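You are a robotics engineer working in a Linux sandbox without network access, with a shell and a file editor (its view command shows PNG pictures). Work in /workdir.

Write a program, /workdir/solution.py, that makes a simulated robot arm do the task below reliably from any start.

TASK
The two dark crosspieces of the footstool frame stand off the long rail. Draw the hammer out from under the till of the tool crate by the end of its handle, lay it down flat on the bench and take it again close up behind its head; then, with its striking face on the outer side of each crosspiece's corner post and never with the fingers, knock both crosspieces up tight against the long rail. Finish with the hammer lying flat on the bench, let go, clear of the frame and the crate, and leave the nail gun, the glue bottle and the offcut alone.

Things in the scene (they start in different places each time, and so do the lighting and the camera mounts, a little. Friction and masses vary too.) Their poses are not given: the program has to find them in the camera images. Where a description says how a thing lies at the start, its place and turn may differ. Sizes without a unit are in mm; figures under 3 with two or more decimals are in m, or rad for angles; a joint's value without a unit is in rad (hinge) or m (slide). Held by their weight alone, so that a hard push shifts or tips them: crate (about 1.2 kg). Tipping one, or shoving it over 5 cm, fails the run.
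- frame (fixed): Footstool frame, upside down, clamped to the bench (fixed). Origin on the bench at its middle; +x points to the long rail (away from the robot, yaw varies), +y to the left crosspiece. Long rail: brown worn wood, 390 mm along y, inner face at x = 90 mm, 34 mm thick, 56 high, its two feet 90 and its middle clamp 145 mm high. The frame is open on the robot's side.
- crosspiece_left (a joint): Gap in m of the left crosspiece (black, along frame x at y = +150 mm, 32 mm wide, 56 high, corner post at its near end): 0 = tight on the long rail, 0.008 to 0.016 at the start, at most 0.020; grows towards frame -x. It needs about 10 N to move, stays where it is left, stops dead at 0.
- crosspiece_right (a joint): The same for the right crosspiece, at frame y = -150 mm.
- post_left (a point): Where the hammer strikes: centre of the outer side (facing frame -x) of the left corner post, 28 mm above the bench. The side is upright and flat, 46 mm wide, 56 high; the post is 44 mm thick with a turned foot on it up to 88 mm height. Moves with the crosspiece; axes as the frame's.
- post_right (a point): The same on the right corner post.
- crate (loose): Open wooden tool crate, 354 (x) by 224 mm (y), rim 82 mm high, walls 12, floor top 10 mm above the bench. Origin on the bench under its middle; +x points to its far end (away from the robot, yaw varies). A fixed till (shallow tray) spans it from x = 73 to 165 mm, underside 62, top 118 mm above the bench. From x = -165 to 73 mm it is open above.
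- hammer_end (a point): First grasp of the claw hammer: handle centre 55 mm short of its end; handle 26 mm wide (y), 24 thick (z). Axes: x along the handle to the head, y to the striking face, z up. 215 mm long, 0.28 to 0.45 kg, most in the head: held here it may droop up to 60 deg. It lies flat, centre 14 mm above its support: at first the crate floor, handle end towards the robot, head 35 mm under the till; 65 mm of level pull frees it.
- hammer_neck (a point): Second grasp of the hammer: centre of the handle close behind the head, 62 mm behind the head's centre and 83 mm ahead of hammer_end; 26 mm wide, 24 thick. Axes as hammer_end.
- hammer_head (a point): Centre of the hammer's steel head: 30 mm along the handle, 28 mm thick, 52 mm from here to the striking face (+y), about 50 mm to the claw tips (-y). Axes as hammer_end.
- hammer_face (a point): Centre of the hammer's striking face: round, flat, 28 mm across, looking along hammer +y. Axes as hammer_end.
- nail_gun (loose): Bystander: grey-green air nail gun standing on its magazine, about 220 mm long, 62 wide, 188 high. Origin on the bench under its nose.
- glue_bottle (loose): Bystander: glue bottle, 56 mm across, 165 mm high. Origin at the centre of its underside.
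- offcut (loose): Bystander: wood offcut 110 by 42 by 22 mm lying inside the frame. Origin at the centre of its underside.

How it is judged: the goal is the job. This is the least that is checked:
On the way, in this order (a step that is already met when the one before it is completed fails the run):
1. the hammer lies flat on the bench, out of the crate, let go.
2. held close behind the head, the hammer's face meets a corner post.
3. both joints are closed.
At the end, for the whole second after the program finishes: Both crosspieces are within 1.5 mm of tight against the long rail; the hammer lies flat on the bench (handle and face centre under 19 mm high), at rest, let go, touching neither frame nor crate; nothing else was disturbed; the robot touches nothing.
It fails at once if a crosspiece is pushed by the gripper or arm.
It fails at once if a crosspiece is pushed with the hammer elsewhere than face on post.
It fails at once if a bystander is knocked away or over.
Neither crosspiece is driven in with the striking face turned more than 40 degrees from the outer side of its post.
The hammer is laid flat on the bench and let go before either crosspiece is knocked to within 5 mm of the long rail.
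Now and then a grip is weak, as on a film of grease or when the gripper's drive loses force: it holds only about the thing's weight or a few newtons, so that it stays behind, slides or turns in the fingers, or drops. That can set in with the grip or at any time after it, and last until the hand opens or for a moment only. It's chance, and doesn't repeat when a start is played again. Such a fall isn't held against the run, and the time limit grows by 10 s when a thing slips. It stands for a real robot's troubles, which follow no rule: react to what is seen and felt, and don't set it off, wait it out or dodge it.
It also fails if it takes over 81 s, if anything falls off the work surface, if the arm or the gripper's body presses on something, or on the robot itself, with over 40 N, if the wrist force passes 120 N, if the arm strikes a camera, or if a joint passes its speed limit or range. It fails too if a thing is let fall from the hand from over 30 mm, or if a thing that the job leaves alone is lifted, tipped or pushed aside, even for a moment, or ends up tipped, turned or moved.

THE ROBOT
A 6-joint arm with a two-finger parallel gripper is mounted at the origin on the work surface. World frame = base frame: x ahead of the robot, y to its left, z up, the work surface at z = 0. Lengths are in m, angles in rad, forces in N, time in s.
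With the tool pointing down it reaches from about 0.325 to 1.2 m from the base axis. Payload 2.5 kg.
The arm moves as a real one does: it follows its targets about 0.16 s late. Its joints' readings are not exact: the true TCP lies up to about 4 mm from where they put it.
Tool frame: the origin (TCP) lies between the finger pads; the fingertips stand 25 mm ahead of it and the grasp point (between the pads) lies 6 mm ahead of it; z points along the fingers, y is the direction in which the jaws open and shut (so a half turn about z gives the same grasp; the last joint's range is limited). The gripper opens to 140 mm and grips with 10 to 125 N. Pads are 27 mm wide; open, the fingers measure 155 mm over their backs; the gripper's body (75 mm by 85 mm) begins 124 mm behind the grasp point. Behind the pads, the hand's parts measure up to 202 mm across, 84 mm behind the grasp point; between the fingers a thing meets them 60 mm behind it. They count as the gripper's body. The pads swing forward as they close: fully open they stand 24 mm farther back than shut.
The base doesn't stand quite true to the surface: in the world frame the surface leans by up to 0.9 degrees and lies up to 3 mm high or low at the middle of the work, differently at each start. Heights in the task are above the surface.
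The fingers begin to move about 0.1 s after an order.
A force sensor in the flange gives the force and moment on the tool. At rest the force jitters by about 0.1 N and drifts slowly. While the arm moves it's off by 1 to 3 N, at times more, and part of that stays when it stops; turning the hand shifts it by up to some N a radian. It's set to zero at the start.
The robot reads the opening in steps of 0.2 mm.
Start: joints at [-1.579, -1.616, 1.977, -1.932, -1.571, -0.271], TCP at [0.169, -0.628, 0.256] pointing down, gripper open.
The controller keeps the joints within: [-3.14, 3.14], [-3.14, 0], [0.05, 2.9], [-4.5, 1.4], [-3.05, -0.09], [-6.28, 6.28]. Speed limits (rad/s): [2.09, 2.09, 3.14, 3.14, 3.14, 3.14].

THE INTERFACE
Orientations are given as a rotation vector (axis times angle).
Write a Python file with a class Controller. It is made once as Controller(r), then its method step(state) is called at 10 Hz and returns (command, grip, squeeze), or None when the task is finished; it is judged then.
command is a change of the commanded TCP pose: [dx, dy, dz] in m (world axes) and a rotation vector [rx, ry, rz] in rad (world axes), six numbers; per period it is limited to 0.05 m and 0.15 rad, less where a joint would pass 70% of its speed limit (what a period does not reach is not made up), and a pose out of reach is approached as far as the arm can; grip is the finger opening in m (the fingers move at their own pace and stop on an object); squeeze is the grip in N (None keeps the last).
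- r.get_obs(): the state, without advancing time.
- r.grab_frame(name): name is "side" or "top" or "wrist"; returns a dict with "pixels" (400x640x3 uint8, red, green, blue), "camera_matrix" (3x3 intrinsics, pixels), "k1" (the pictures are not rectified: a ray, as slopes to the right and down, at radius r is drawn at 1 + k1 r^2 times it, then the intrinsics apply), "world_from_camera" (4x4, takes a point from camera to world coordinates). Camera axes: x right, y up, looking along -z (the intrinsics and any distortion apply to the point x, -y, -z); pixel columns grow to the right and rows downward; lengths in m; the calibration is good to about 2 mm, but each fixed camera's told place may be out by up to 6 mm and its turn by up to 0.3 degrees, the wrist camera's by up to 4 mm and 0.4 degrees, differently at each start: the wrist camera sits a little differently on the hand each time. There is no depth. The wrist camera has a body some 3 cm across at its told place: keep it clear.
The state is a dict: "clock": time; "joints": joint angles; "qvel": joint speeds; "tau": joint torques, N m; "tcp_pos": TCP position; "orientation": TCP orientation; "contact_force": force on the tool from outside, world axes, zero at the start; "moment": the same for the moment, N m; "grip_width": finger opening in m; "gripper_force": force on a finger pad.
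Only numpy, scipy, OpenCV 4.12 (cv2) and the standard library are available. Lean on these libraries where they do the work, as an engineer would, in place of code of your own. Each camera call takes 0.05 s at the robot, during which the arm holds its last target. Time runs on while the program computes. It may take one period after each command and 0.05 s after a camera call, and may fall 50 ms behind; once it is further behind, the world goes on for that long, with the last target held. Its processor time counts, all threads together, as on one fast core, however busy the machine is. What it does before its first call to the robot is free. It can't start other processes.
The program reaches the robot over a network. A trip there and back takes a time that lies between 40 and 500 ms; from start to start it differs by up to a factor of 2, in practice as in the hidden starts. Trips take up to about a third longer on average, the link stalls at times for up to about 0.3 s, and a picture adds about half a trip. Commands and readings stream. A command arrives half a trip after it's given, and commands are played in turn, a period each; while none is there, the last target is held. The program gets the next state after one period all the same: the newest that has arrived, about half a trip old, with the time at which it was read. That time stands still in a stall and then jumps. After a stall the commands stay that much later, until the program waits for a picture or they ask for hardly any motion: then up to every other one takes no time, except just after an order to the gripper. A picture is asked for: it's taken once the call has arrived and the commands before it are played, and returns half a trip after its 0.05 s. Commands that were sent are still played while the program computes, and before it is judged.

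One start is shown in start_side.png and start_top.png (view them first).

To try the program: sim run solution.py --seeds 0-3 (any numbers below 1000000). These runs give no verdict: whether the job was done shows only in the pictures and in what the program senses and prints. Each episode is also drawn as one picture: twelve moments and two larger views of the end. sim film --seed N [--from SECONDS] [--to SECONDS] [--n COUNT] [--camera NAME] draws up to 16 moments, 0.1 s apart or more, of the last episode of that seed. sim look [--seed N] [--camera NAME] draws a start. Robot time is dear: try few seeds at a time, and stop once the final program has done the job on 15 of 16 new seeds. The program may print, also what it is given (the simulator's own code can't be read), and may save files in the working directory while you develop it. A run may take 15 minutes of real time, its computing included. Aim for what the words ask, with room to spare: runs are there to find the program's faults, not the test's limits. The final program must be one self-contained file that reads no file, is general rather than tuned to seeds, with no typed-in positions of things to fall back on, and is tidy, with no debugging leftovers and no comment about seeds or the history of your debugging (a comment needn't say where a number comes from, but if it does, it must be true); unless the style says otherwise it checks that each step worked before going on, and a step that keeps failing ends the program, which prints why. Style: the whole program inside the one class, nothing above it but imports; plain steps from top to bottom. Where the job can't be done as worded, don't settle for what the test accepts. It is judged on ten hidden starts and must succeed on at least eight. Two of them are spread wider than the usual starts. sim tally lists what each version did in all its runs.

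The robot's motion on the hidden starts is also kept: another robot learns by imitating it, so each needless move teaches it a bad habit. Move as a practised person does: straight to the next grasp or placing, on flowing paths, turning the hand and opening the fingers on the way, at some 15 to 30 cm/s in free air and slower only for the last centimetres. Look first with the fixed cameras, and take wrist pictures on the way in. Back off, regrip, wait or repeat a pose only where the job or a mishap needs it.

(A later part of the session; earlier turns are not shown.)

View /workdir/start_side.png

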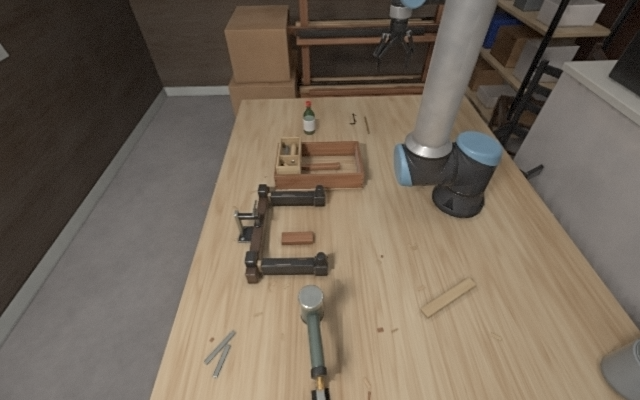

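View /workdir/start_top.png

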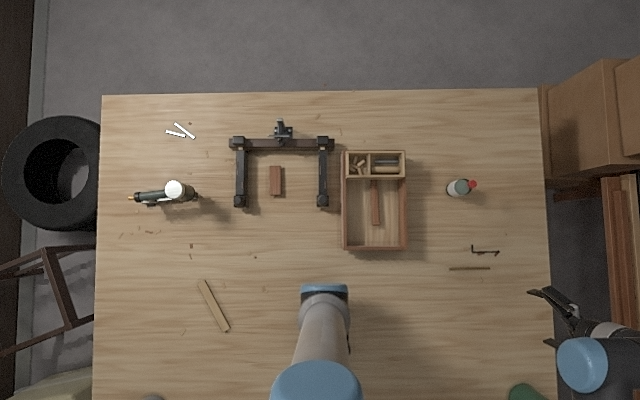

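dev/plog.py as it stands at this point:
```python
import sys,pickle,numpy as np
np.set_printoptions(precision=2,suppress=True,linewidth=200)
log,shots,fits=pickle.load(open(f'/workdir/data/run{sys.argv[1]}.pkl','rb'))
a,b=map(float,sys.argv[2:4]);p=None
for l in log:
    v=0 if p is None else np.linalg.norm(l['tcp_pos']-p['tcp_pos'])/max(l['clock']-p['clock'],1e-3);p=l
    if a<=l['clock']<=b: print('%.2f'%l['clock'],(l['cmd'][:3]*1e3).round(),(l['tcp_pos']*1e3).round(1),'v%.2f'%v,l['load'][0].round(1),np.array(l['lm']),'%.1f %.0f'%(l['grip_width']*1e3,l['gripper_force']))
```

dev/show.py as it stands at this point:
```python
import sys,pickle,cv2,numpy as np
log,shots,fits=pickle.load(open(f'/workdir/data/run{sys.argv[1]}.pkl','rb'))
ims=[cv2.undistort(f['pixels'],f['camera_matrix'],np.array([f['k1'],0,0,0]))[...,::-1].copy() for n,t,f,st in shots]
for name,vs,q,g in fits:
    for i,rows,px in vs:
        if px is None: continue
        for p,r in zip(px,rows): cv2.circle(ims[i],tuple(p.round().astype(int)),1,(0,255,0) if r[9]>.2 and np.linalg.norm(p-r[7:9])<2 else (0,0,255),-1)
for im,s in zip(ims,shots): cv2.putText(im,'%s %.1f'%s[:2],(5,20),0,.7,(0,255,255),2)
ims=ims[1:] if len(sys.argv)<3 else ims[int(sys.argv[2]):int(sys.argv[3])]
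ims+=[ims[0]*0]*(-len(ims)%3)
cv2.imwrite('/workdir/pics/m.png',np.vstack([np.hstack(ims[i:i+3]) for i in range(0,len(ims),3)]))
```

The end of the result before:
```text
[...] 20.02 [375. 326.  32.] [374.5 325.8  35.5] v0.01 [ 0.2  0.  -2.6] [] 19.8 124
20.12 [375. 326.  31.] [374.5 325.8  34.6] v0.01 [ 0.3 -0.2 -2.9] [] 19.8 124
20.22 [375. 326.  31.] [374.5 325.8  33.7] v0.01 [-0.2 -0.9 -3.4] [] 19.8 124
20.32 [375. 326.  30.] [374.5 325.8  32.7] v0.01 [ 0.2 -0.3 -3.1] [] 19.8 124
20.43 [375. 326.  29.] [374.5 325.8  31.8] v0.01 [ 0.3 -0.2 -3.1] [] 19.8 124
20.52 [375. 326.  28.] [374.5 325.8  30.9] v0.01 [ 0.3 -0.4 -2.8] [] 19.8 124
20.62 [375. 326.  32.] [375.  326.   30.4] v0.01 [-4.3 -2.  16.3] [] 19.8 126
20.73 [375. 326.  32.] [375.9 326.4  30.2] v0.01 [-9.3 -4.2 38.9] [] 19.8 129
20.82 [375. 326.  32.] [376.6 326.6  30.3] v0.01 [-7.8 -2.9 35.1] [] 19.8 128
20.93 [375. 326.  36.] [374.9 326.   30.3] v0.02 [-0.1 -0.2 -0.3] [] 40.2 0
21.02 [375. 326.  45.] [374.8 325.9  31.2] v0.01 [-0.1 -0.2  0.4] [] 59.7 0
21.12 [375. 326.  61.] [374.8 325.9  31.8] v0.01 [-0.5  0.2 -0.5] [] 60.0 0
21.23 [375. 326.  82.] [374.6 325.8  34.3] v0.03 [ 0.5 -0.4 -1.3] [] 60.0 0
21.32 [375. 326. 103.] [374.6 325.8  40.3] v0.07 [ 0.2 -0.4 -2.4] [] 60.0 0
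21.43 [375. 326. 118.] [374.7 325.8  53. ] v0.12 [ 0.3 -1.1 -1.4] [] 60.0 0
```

```bash
cd /workdir && python3 dev/plog.py 19 13.6 18; grep -A45 'seed 19: ran' /tmp/out.txt | cut -c1-170 | sed -n 12,30p; sim tally | tail -3
```

```text
13.69 [382. 126.  33.] [382.2 127.2  36.2] v0.06 [ 0.2  0.6 -0.5] [0.43] 60.0 0
13.79 [382. 126.  33.] [382.2 126.5  34.2] v0.02 [-0.3  1.  -0.2] [0.43] 60.0 0
13.89 [382. 126.  33.] [382.2 126.3  33.5] v0.01 [-0.   0.9 -0.1] [0.43] 59.0 0
13.99 [382. 126.  33.] [382.3 126.3  33.3] v0.00 [-0.2  1.   0.5] [0.43] 35.6 0
14.09 [382. 126.  36.] [383.2 126.1  34. ] v0.01 [-0.6  1.2 10.2] [] 19.7 123
14.19 [382. 125.  43.] [383.2 126.1  33.9] v0.00 [-1.9  1.  13.7] [] 19.7 123
14.29 [382. 125.  46.] [382.8 126.1  34.1] v0.00 [ 1.6  0.6 -1.3] [] 19.7 122
14.39 [382. 125.  49.] [382.2 126.   36. ] v0.02 [ 1.1 -0.1 -2.8] [] 20.0 113
14.68 [384. 122.  46.] [382.2 125.2  45.5] v0.03 [-0.4 -0.  -3. ] [] 21.2 77
14.78 [382. 125.  49.] [382.1 125.1  46.4] v0.01 [-0.3 -0.4 -3.1] [] 21.2 76
14.88 [382. 125.  49.] [382.4 124.6  47.3] v0.01 [-0.3  1.5 -2.1] [] 21.2 75
14.97 [382. 125.  49.] [383.  123.6  47.2] v0.01 [ 0.1  1.4 -2.6] [] 21.2 75
15.07 [383. 124.  48.] [382.6 124.2  48. ] v0.01 [ 0.8  0.4 -2.7] [] 21.2 75
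15.18 [383. 124.  47.] [382.3 124.7  48.4] v0.01 [ 0.5  0.2 -3.5] [] 20.8 78
15.46 [383. 124.  45.] [382.4 124.4  48. ] v0.00 [ 0.2  1.  -2. ] [] 20.2 81
15.56 [383. 124.  45.] [382.5 124.3  47.8] v0.00 [-0.   1.1 -1.5] [] 20.2 81
15.66 [383. 124.  49.] [382.7 124.   47.3] v0.01 [-4.9  1.3 13.1] [] 20.0 82
15.76 [383. 124.  49.] [383.1 123.8  46.1] v0.01 [-5.   0.7 12.6] [] 20.0 85
15.86 [383. 124.  49.] [383.  123.8  45.8] v0.00 [ 0.2  0.  -1.8] [] 21.2 71
15.96 [383. 124.  49.] [382.7 123.8  47.2] v0.01 [ 0.2  0.1 -1.2] [] 44.4 0
16.06 [383. 124.  49.] [382.8 123.8  48.2] v0.01 [ 0.   0.9 -1. ] [] 59.9 0
16.15 [384. 124.  45.] [382.8 123.8  48.5] v0.00 [-0.3  0.8 -1.1] [] 60.0 0
16.26 [384. 125.  42.] [382.8 123.8  48.6] v0.00 [-0.   1.  -0.7] [] 60.0 0
16.36 [385. 125.  40.] [382.9 123.9  48.2] v0.00 [-0.3  0.9 -0.4] [] 60.0 0
16.65 [385. 126.  35.] [384.3 124.6  42.7] v0.02 [ 0.   0.5 -0.2] [] 60.0 0
16.75 [386. 126.  32.] [384.5 124.7  41.9] v0.01 [-0.3  0.3 -0.1] [] 60.0 0
16.85 [386. 126.  32.] [385.  124.9  40.2] v0.02 [-0.8  0.4  0.3] [] 60.0 0
16.95 [386. 126.  32.] [385.4 125.4  37. ] v0.03 [-0.1  0.8  0.3] [] 60.0 0
17.05 [386. 126.  32.] [385.6 126.   34.1] v0.03 [ 0.3  0.2 -0.5] [] 60.0 0
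17.15 [386. 126.  32.] [385.7 126.2  32.8] v0.01 [ 0.4  0.2 -0.1] [] 59.0 0
17.25 [386. 126.  32.] [385.7 126.3  32.4] v0.00 [ 0.1  0.6 -0.3] [] 35.6 0
17.35 [385. 126.  36.] [386.7 126.2  32.9] v0.01 [-0.8  0.6  9.1] [] 19.8 123
17.45 [384. 125.  43.] [386.7 126.2  32.9] v0.00 [-2.4  0.5 14. ] [] 19.8 123
17.55 [384. 125.  46.] [386.3 126.1  33.1] v0.00 [ 0.5  0.4 -3.1] [] 19.8 122
17.65 [383. 125.  49.] [385.  126.1  34.9] v0.02 [ 0.6  0.6 -5.6] [] 19.8 123
17.93 [384. 123.  46.] [383.5 125.3  45.1] v0.04 [ 0.   0.5 -4.2] [] 19.8 123
    9.9 hammer* q=0.88 n=161 [391.6 190.1 120.9 -93.1   0.1   0. ] d [ 0.4  0.1  0.2 -0.6  0.1  0. ] 18ms
    9.9 tops q=0.73 n=113 [594.8 198.2  -0.6  -3.8  -0.    0.   13.8  12.7] d [-4.7 -3.9 -0.2 -0.2 -0.  -0.   0.   0. ] 32ms
    touch after 12.5 mm creep, actual 10.1; held [141.7   1.3 -17.5] [-0.7 -0.   0. ] bench felt 1.5 model -0.4
    13.1 hammer q=0.92 n=204 [377.8  64.4  15.8 -94.2  -0.    0. ] d [-3.6  2.6  2.2 -0.4 -0.  -0. ] 40ms
    14.7 hammer* q=0.94 n=119 [384.5 127.1  21.7 -94.2   3.8   0. ] d [ 2.3  1.4 -0.8 -0.3  3.8  0. ] 23ms
    14.7 tops q=0.81 n=122 [593.9 197.9   0.7  -3.8  -0.    0.   13.8  12.7] d [-0.9 -0.4 -0.4 -0.1 -0.   0.   0.   0. ] 28ms
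    14.8 s, trying to knock the crosspieces tight: the handle has slid in the fingers
    15.1 settled load [ 0.8  0.4 -2.7] gaps [13.8 12.7]
    15.5 hammer* q=0.79 n=116 [384.7 124.2  29.6 -94.5   4.4   0. ] d [ 0.3 -0.4 -1.4 -0.6  4.4 -0. ] 24ms
    touch after 0.0 mm creep, actual -2.7; held [ 60.5   1.6 -17.5] [-0.8 -0.   0. ] bench felt 15.8 model 1.1
    16.6 hammer q=0.94 n=163 [381.3  64.5  14.7 -94.2   0.    0. ] d [-3.3  1.2 -0.5 -2.7  0.  -0. ] 28ms
    17.9 hammer* q=0.96 n=122 [386.6 126.2  21.9 -94.4   2.7   0. ] d [ 2.3  0.4  0.1 -0.5  2.7  0. ] 20ms
    17.9 tops q=0.82 n=125 [594.3 197.7   0.5  -3.9  -0.    0.   13.8  12.7] d [ 0.4 -0.2 -0.4 -0.1 -0.   0.   0.  -0. ] 32ms
    18.7 settled load [-29.2   3.3   2. ] gaps [13.8 12.7]
    20.7 hammer* q=0.93 n=122 [384.2 356.7  29.6 -80.4   3.1   0.1] d [ 0.9  0.2  0.1 -0.2  3.1  0.1] 22ms
    20.7 tops q=0.78 n=111 [595.8 200.    1.6  -4.   -0.    0.   13.8   0. ] d [ 1.4  2.3  0.  -0.   0.  -0.  -0.   0. ] 36ms
    21.7 settled load [-29.4   6.    0.5] gaps [13.8  0. ]
    touch after 11.9 mm creep, actual 9.1; held [ 61.2   2.5 -17.5] [-0.7  0.   0.1] bench felt 4.6 model 1.7
    24.9 hammer q=0.97 n=145 [400.6 349.1  17.9 -80.    0.    0.1] d [-4.  -1.3  2.1 -1.   0.  -0. ] 44ms
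version 13, dev/dbg.py: 1 runs, on seeds 103; peak wrist force 64 N, highest fall 0 mm, largest shift of a thing to be left alone 0 mm
version 14, dev/dbg.py: 2 runs, on seeds 19,103; peak wrist force 51 N, highest fall 0 mm, largest shift of a thing to be left alone 0 mm
The program as it stands hasn't run.
```

```bash
cd /workdir && md5sum solution.py && sim run solution.py --seeds 200-203 && sim tally | tail -2
```

```text
4464a72a260e5b0c2a6c07e37e52cd0c  solution.py
seed 200: ran (23.68 s, 0.07 s of it while the program computed)
  peaks (forces smoothed over 0.04 s; joint_speed as a share of its limit): {'wrist_N': 41.58, 'joint_speed': 0.46}
  printed:
    Done: both crosspieces are tight and the hammer lies on the bench.
seed 201: ran (24.22 s, 0.08 s of it while the program computed)
  peaks (forces smoothed over 0.04 s; joint_speed as a share of its limit): {'wrist_N': 43.58, 'joint_speed': 0.42}
  printed:
    Done: both crosspieces are tight and the hammer lies on the bench.
seed 202: ran (22.57 s, 0.09 s of it while the program computed)
  peaks (forces smoothed over 0.04 s; joint_speed as a share of its limit): {'wrist_N': 52.67, 'joint_speed': 0.48}
  printed:
    Done: both crosspieces are tight and the hammer lies on the bench.
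seed 203: ran (24.42 s, 0.08 s of it while the program computed)
  peaks (forces smoothed over 0.04 s; joint_speed as a share of its limit): {'wrist_N': 42.93, 'joint_speed': 0.45}
  printed:
    Done: both crosspieces are tight and the hammer lies on the bench.
seed 200 drawn, picture: /workdir/pics/film_56_200.png
seed 201 drawn, picture: /workdir/pics/film_56_201.png
seed 202 drawn, picture: /workdir/pics/film_56_202.png
seed 203 drawn, picture: /workdir/pics/film_56_203.png
4 run
version 14, dev/dbg.py: 2 runs, on seeds 19,103; peak wrist force 51 N, highest fall 0 mm, largest shift of a thing to be left alone 0 mm
version 15, solution.py as it stands: 4 runs, on seeds 200-203; peak wrist force 53 N, highest fall 0 mm, largest shift of a thing to be left alone 0 mm
```

```bash
cd /workdir && cat > dev/ends.py <<'P'
import sys,glob,cv2,numpy as np
ims=[]
for s in sys.argv[1:]:
    f=sorted(glob.glob(f'/workdir/pics/film_*_{s}.png'),key=lambda f:int(f.split('_')[1]))[-1];im=cv2.imread(f)[675:]
    t=cv2.resize(im[70:330,660:1110],None,fx=450/260,fy=450/260,interpolation=cv2.INTER_CUBIC)[:450]
    o=np.hstack([cv2.resize(im[:,100:400],(200,450)) if 0 else im[:,100:360],t]);cv2.putText(o,s,(5,40),0,1,(0,255,255),2);ims.append(o)
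ims+=[ims[0]*0]*(len(ims)%2)
cv2.imwrite('/workdir/pics/m.png',np.vstack([np.hstack(ims[i:i+2]) for i in range(0,len(ims),2)]))
P
python3 dev/ends.py 200 201 202 203
```

View /workdir/pics/m.png

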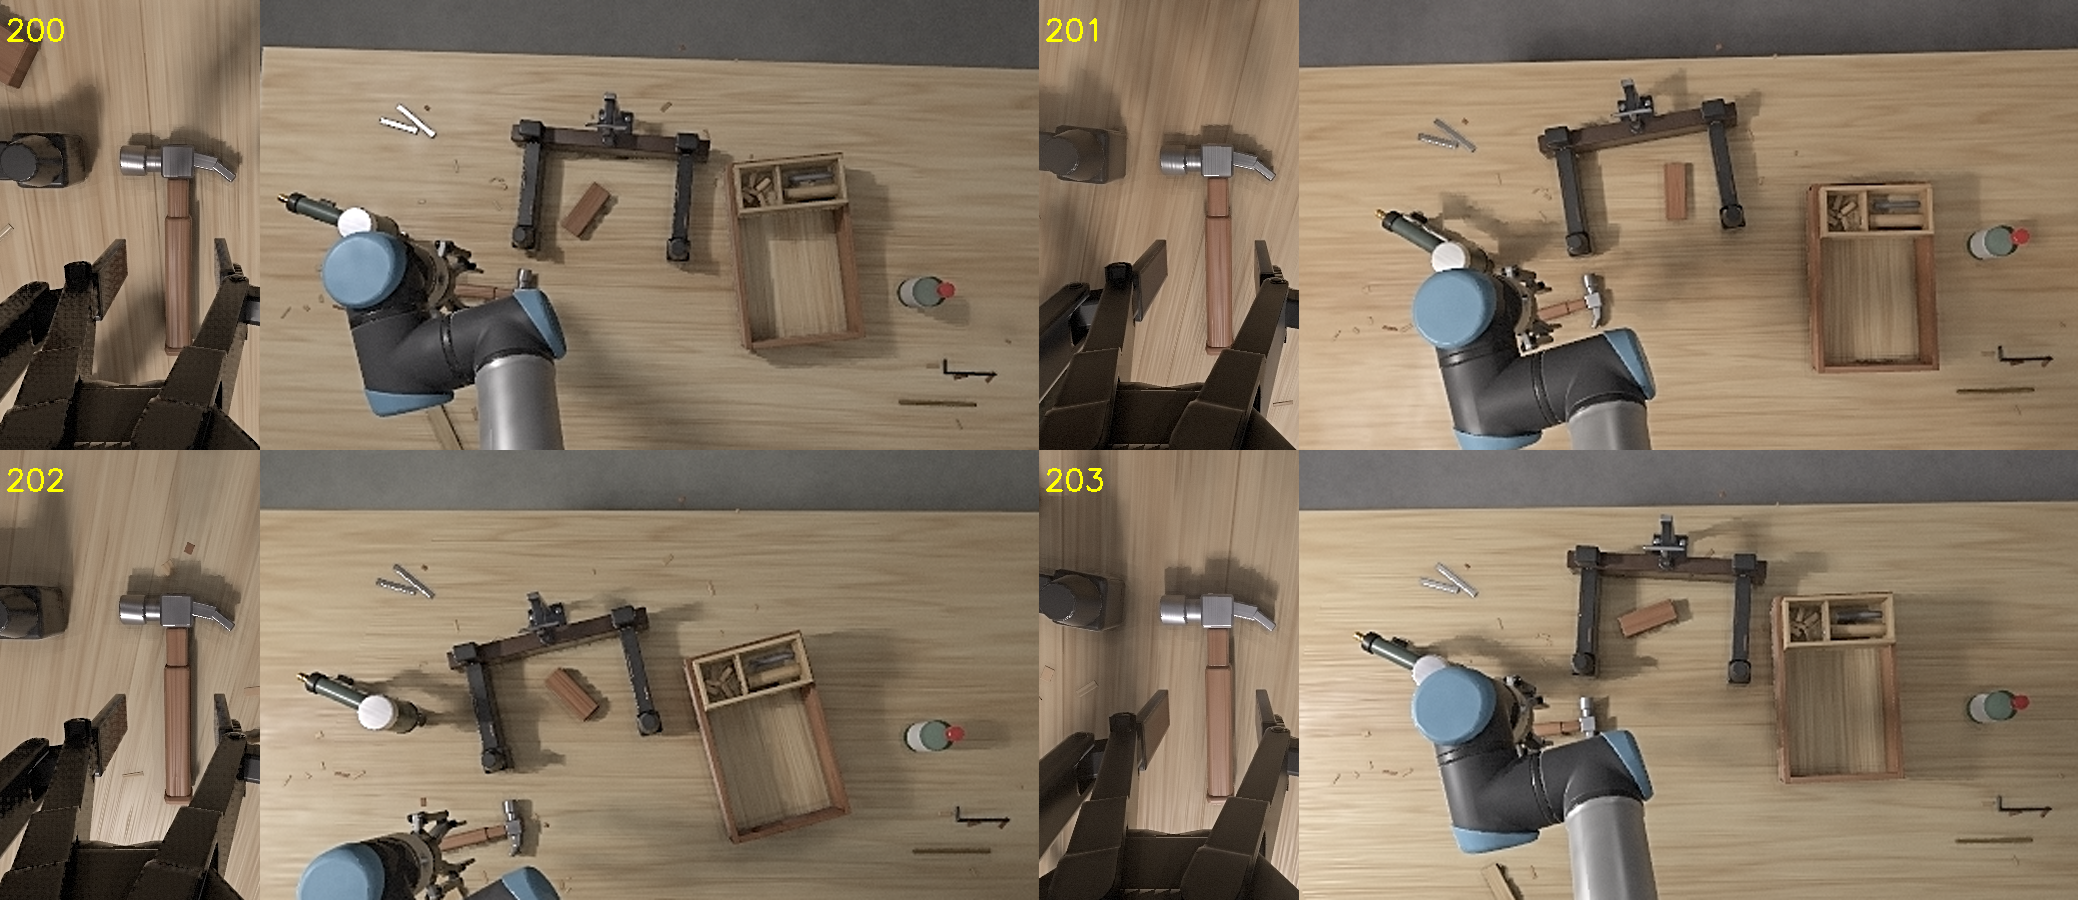

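```bash
cd /workdir && sim run solution.py --seeds 204-207 | grep -v drawn && sim tally | tail -1; python3 dev/ends.py 204 205 206 207
```

View /workdir/pics/m.png

```text
seed 204: ran (23.81 s, 0.08 s of it while the program computed)
  peaks (forces smoothed over 0.04 s; joint_speed as a share of its limit): {'wrist_N': 42.85, 'joint_speed': 0.46}
  printed:
    Done: both crosspieces are tight and the hammer lies on the bench.
seed 205: ran (24.42 s, 0.07 s of it while the program computed)
  peaks (forces smoothed over 0.04 s; joint_speed as a share of its limit): {'wrist_N': 47.53, 'joint_speed': 0.42}
  printed:
    Done: both crosspieces are tight and the hammer lies on the bench.
seed 206: ran (27.74 s)
  peaks (forces smoothed over 0.04 s; joint_speed as a share of its limit): {'wrist_N': 49.13, 'joint_speed': 0.43}
  printed:
    16.2 s, trying to knock the crosspieces tight: the handle has slid in the fingers
    Done: both crosspieces are tight and the hammer lies on the bench.
seed 207: ran (25.57 s, 0.1 s of it while the program computed)
  peaks (forces smoothed over 0.04 s; joint_speed as a share of its limit): {'wrist_N': 39.91, 'joint_speed': 0.44}
  printed:
    5.4 s, trying to fetch the hammer: the handle has slid in the fingers
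    Done: both crosspieces are tight and the hammer lies on the bench.
4 run
version 15, solution.py as it stands: 8 runs, on seeds 200-207; peak wrist force 53 N, highest fall 0 mm, largest shift of a thing to be left alone 0 mm
```

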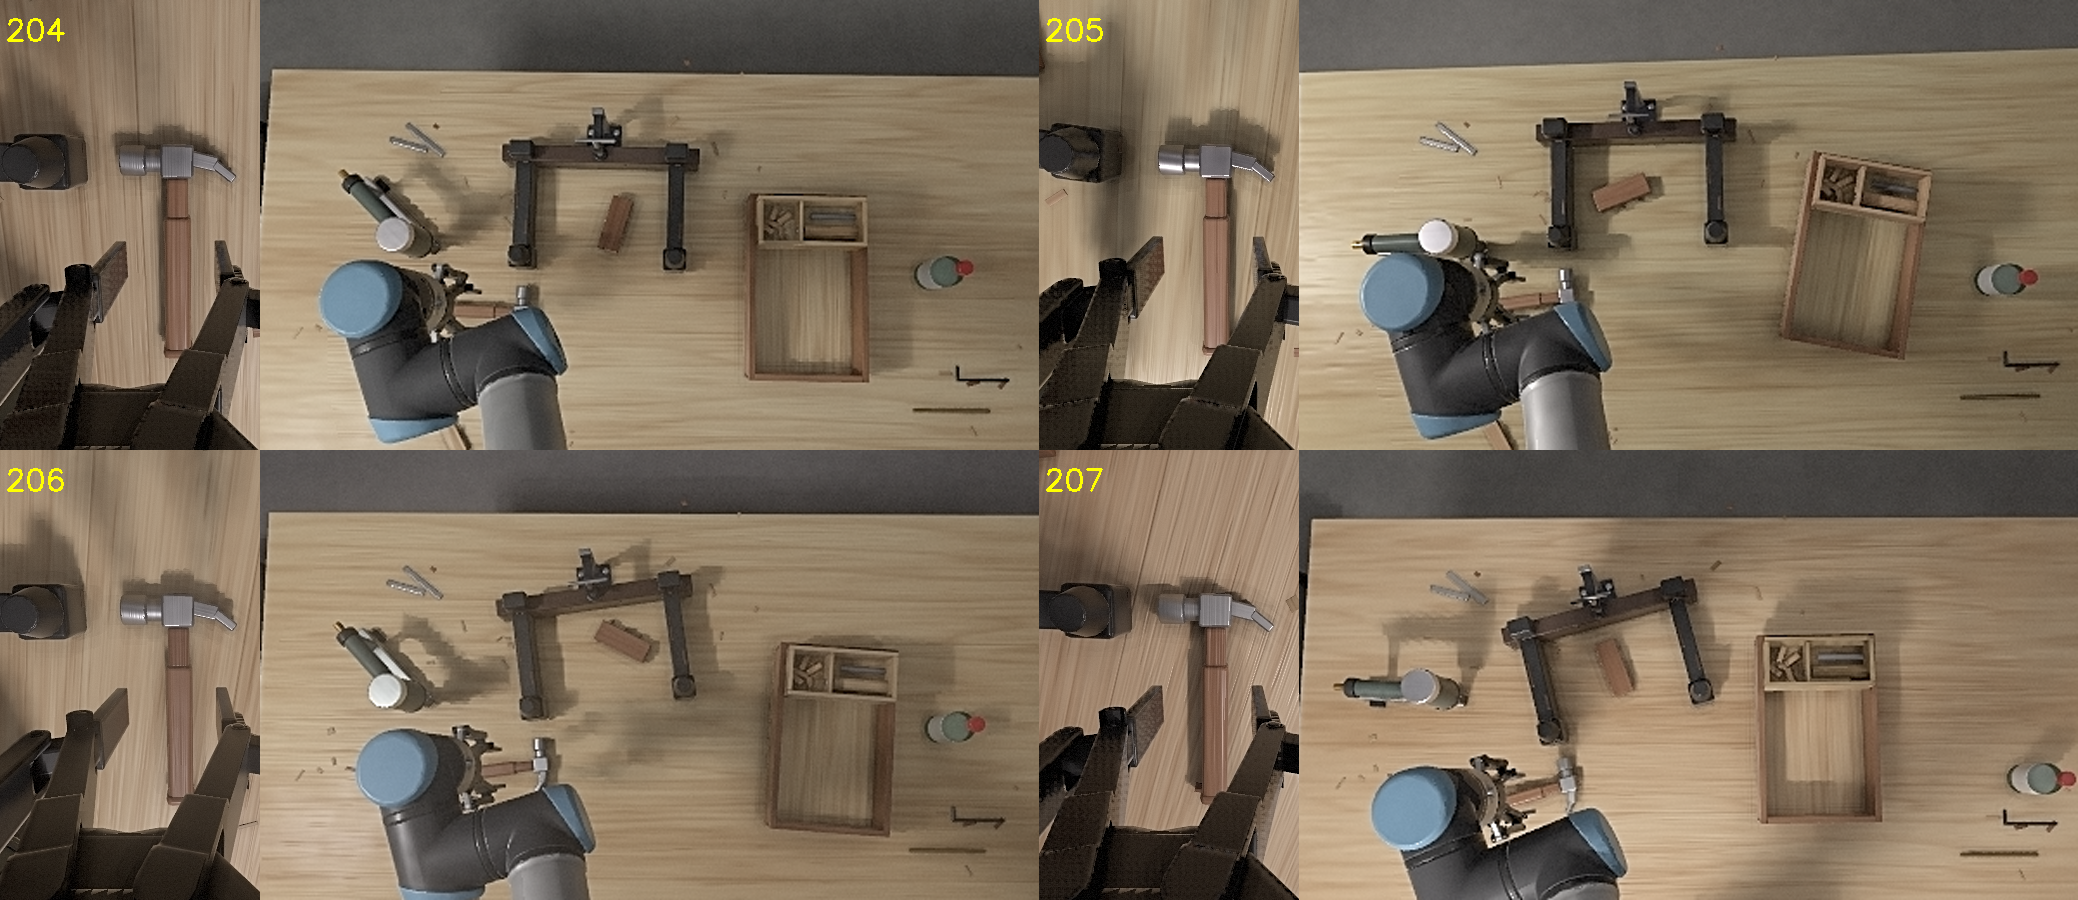

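```bash
cd /workdir && sim run solution.py --seeds 208-211 | grep -v drawn && sim tally | tail -1; python3 dev/ends.py 208 209 210 211
```

View /workdir/pics/m.png

```text
seed 208: ran (23.96 s, 0.09 s of it while the program computed)
  peaks (forces smoothed over 0.04 s; joint_speed as a share of its limit): {'wrist_N': 31.17, 'joint_speed': 0.42}
  printed:
    5.3 s, trying to fetch the hammer: the handle has slid in the fingers
    Done: both crosspieces are tight and the hammer lies on the bench.
seed 209: ran (22.33 s, 0.12 s of it while the program computed)
  peaks (forces smoothed over 0.04 s; joint_speed as a share of its limit): {'wrist_N': 30.84, 'joint_speed': 0.5}
  printed:
    Done: both crosspieces are tight and the hammer lies on the bench.
seed 210: ran (26.67 s, 0.09 s of it while the program computed)
  peaks (forces smoothed over 0.04 s; joint_speed as a share of its limit): {'wrist_N': 38.48, 'joint_speed': 0.46}
  printed:
    5.7 s, trying to fetch the hammer: the hammer stayed behind under the till
    Done: both crosspieces are tight and the hammer lies on the bench.
seed 211: ran (22.87 s, 0.11 s of it while the program computed)
  peaks (forces smoothed over 0.04 s; joint_speed as a share of its limit): {'wrist_N': 35.89, 'joint_speed': 0.44}
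  printed:
    Done: both crosspieces are tight and the hammer lies on the bench.
4 run
version 15, solution.py as it stands: 12 runs, on seeds 200-211; peak wrist force 53 N, highest fall 0 mm, largest shift of a thing to be left alone 0 mm
```

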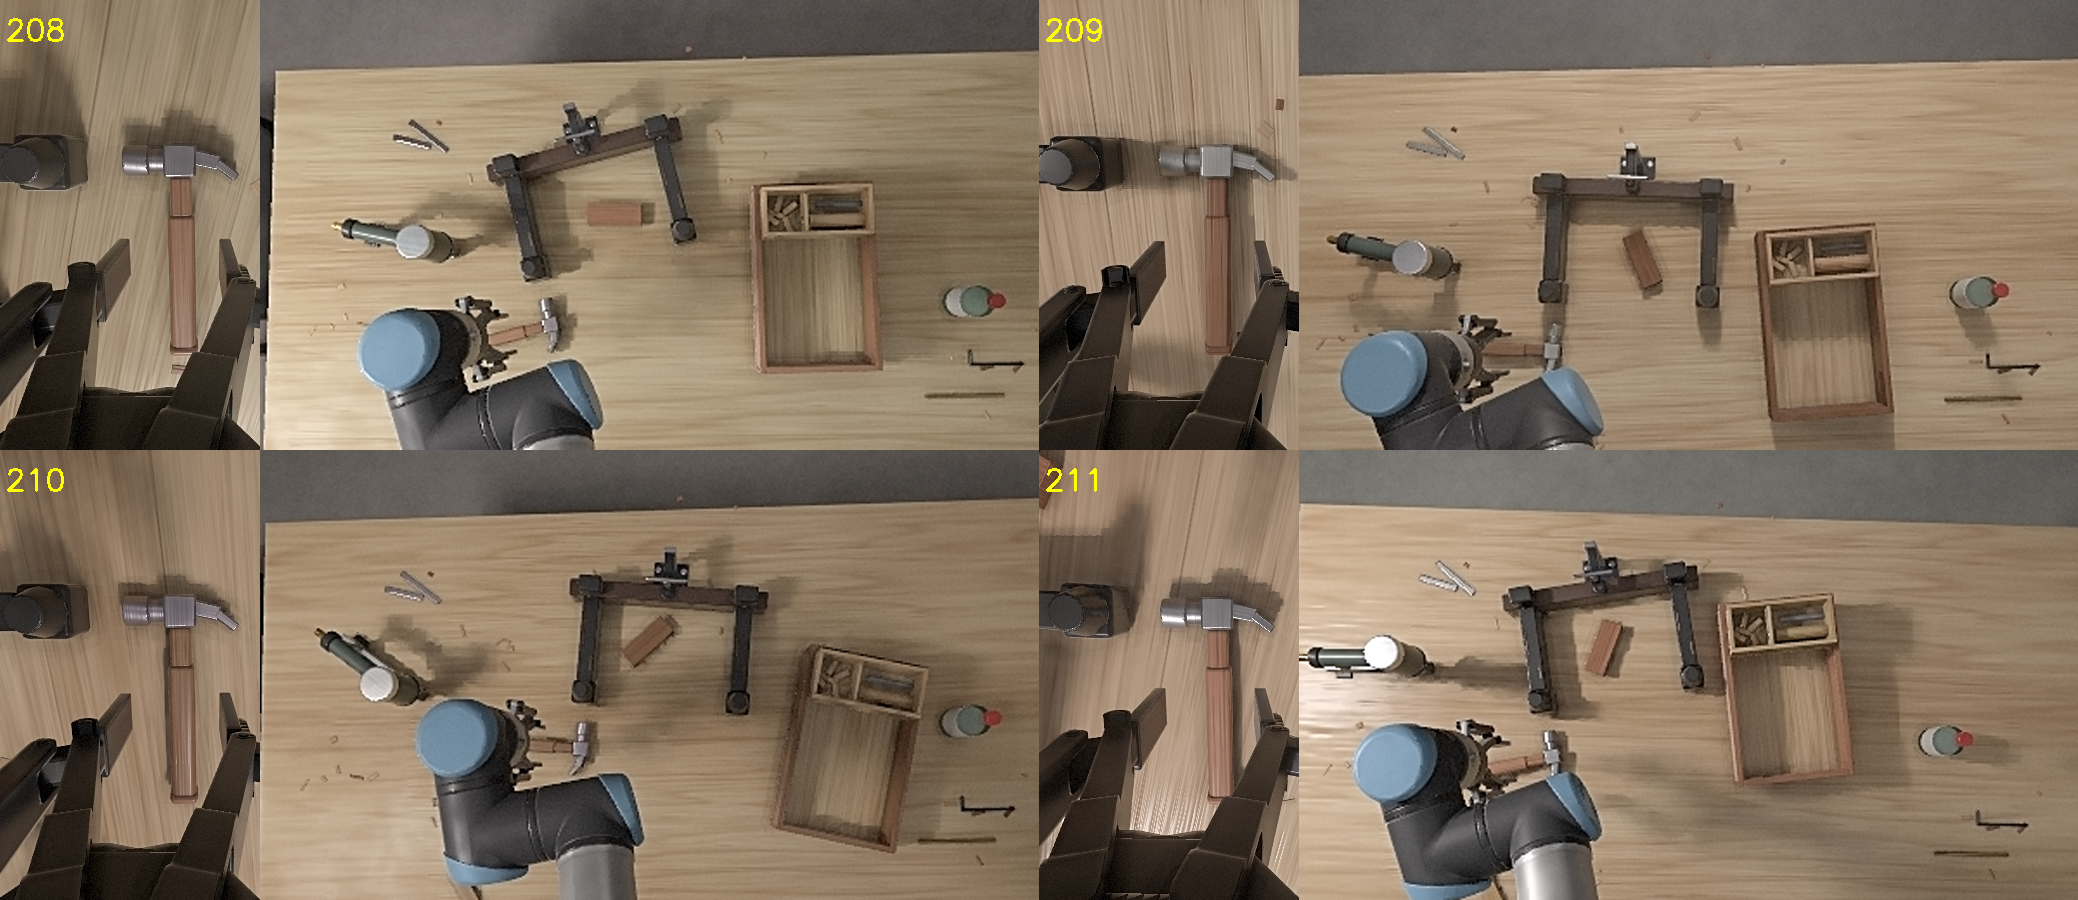

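```bash
cd /workdir && sim run solution.py --seeds 212-215 | grep -v drawn && sim tally; python3 dev/ends.py 212 213 214 215; md5sum solution.py
```

View /workdir/pics/m.png

```text
seed 212: ran (22.49 s)
  peaks (forces smoothed over 0.04 s; joint_speed as a share of its limit): {'wrist_N': 51.35, 'joint_speed': 0.47}
  printed:
    Done: both crosspieces are tight and the hammer lies on the bench.
seed 213: ran (22.32 s, 0.08 s of it while the program computed)
  peaks (forces smoothed over 0.04 s; joint_speed as a share of its limit): {'wrist_N': 46.79, 'joint_speed': 0.46}
  printed:
    Done: both crosspieces are tight and the hammer lies on the bench.
seed 214: ran (25.87 s)
  peaks (forces smoothed over 0.04 s; joint_speed as a share of its limit): {'wrist_N': 45.63, 'joint_speed': 0.46}
  printed:
    9.4 s, trying to fetch the hammer: the handle has slid in the fingers
    14.8 s, trying to knock the crosspieces tight: the grip is weak
    Done: both crosspieces are tight and the hammer lies on the bench.
seed 215: ran (22.3 s, 0.08 s of it while the program computed)
  peaks (forces smoothed over 0.04 s; joint_speed as a share of its limit): {'wrist_N': 42.72, 'joint_speed': 0.41}
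  printed:
    Done: both crosspieces are tight and the hammer lies on the bench.
4 run
versions 1-3: 22 runs
version 4, dev/dbg.py: 1 runs, on seeds 2; peak wrist force 124 N, highest fall 0 mm, largest shift of a thing to be left alone 0 mm
version 5, dev/dbg.py: 1 runs, on seeds 2; peak wrist force 67 N, highest fall 0 mm, largest shift of a thing to be left alone 0 mm
version 6, dev/dbg.py: 4 runs, on seeds 3-6; peak wrist force 120 N, highest fall 0 mm, largest shift of a thing to be left alone 0 mm
version 7, dev/dbg.py: 4 runs, on seeds 6-9; peak wrist force 60 N, highest fall 0 mm, largest shift of a thing to be left alone 0 mm
version 8, dev/dbg.py: 4 runs, on seeds 0-3; peak wrist force 123 N, highest fall 86 mm, largest shift of a thing to be left alone 0 mm
version 9, dev/dbg.py: 4 runs, on seeds 1-4; peak wrist force 58 N, highest fall 53 mm, largest shift of a thing to be left alone 0 mm
version 10, dev/dbg.py: 2 runs, on seeds 12,14; peak wrist force 65 N, highest fall 0 mm, largest shift of a thing to be left alone 0 mm
version 11, dev/dbg.py: 3 runs, on seeds 12,15,19; peak wrist force 73 N, highest fall 0 mm, largest shift of a thing to be left alone 0 mm
version 12, solution.py: 4 runs, on seeds 100-103; peak wrist force 99 N, highest fall 0 mm, largest shift of a thing to be left alone 0 mm
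version 13, dev/dbg.py: 1 runs, on seeds 103; peak wrist force 64 N, highest fall 0 mm, largest shift of a thing to be left alone 0 mm
version 14, dev/dbg.py: 2 runs, on seeds 19,103; peak wrist force 51 N, highest fall 0 mm, largest shift of a thing to be left alone 0 mm
version 15, solution.py as it stands: 16 runs, on seeds 200-215; peak wrist force 53 N, highest fall 0 mm, largest shift of a thing to be left alone 0 mm
4464a72a260e5b0c2a6c07e37e52cd0c  solution.py
```

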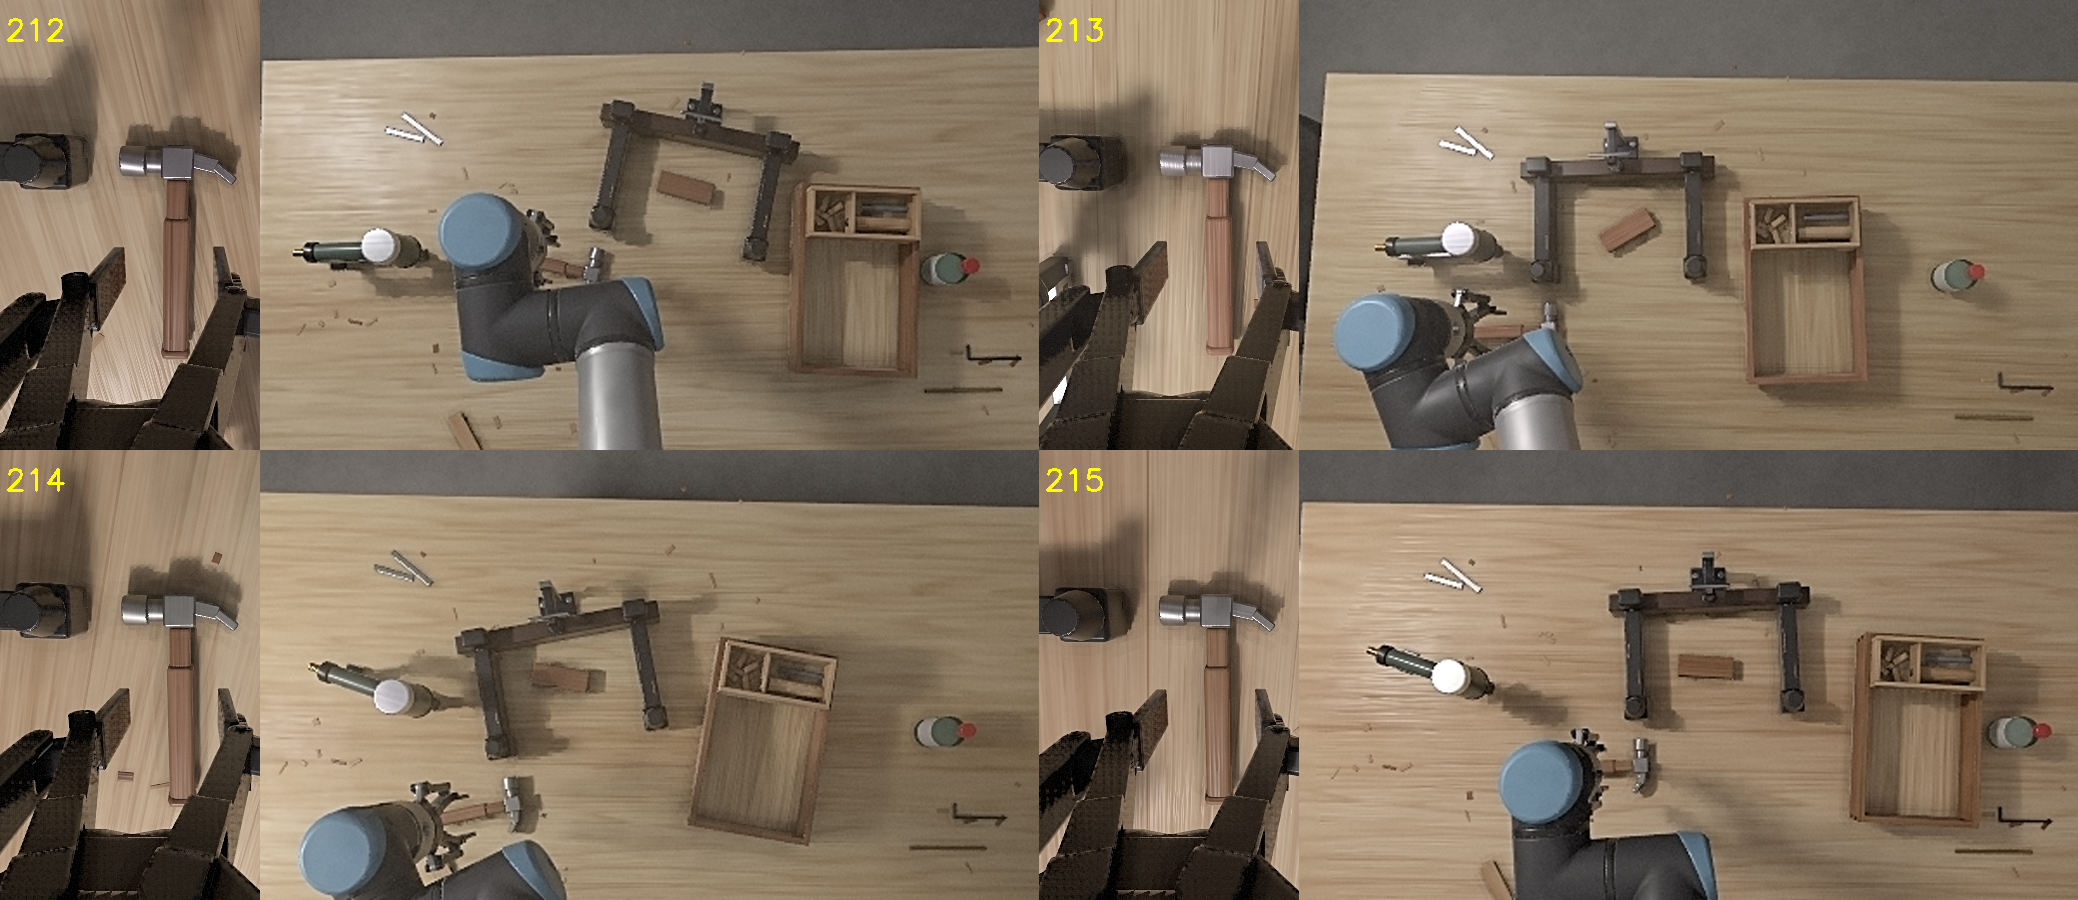

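```bash
cd /workdir && grep -n -i -E 'seed|debug|open\(|pickle|todo|print\(' solution.py; grep -n -E '^[^ ]' solution.py; grep -n '#' solution.py | grep -v -e '-----' | cut -c1-150; wc -l solution.py
```

```text
71:            print("Stopped:", why)
81:        print("Done: both crosspieces are tight and the hammer lies on the bench.")
90:                print(f"{self.state['clock']:.1f} s, trying to {aim}: {mishap}")
1:import contextlib
2:import itertools
4:import cv2
5:import numpy as np
6:from scipy.ndimage import map_coordinates, uniform_filter1d
7:from scipy.optimize import least_squares
8:from scipy.spatial.transform import Rotation
11:class Controller:
19:    END, NECK = -0.145, -0.062  # the two grasps, along the hammer's x
20:    FACE = 0.052                # striking face, along the hammer's y
22:    LYING = 0.014               # height of the lying hammer's centre over its support
23:    FINGERTIPS = 0.025          # how far they stand below the TCP
24:    OVER_HANDLE = 0.0175        # TCP over the handle's centre: the fingertips stay off the support
25:    POST_X = -0.1125            # outer side of a tight corner post, along the frame's x
27:    STANDOFF = 0.025            # face to post at the start of a blow
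32:    CREEP = 0.012               # height over the expected support from which the hammer is lowered by feel
48:        self.fresh = True            # whether the state is newer than the one before
49:        self.frame = self.crate = self.hammer = None  # poses; the hammer's is where it last lay
50:        self.bystanders = self.distances = None       # maps of the bench
53:        self.hand = None             # commanded hand pose
54:        self.velocity = np.zeros(4)  # commanded change of the hand pose in the last period
56:        self.held = None             # the hammer's pose in the hand, while it is held
57:        self.grasp = None            # where along the handle it is held
58:        self.grip_width = None       # the opening at which the fingers closed on it
61:        self.bench_points = []       # places where the wrist camera has measured the bench's height
62:        self.slant = 0.0             # turn of the striking face away from square to the post
63:        self.tight = [False, False]  # left and right crosspiece
112:        self.frame[6:] = from_top[6:].clip(0.010, 0.015)  # only sets the first blow's depth; tightness is felt
213:        yield from self.fetch_hammer()  # moves only a hammer that a mishap has left in an awkward place
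263:            # A tilted hammer stands on its low end and turns between the pads as the hand comes down.
430:            resistance = -push @ self.heading(self.frame[3]) - 0.5 * max(push[2] - 10, 0)  # less any drag on the bench
432:            if resistance > 5:  # the post was met, so it now stands about where a tight one does
517:        # The tall nail gun shows only by its cap and grip, which parallax puts well away from where it stands.
518:        handle_end = self.place(self.frame, [self.POST_X, self.POST_YS[0] + 0.2, 0])  # at the left post
733:        if abs(held[2] - self.held[2]) < 0.007:  # one picture tells so small a drop less well than the grasp did
756:        # The sides of the steel head mirror the wood around it, so only its upper faces are modelled.
768:        # What sticks out in a blow: the handle's end, the claw, and the knuckles and body of the hand at the neck.
791:        # Seen steeply from the wrist, the frame's glossy sides mirror the bench too; its top faces stay grey.
856:            # Capped, so that the step from a lit rim to a shaded wall does not pass for the crate's outline.
984 solution.py
```

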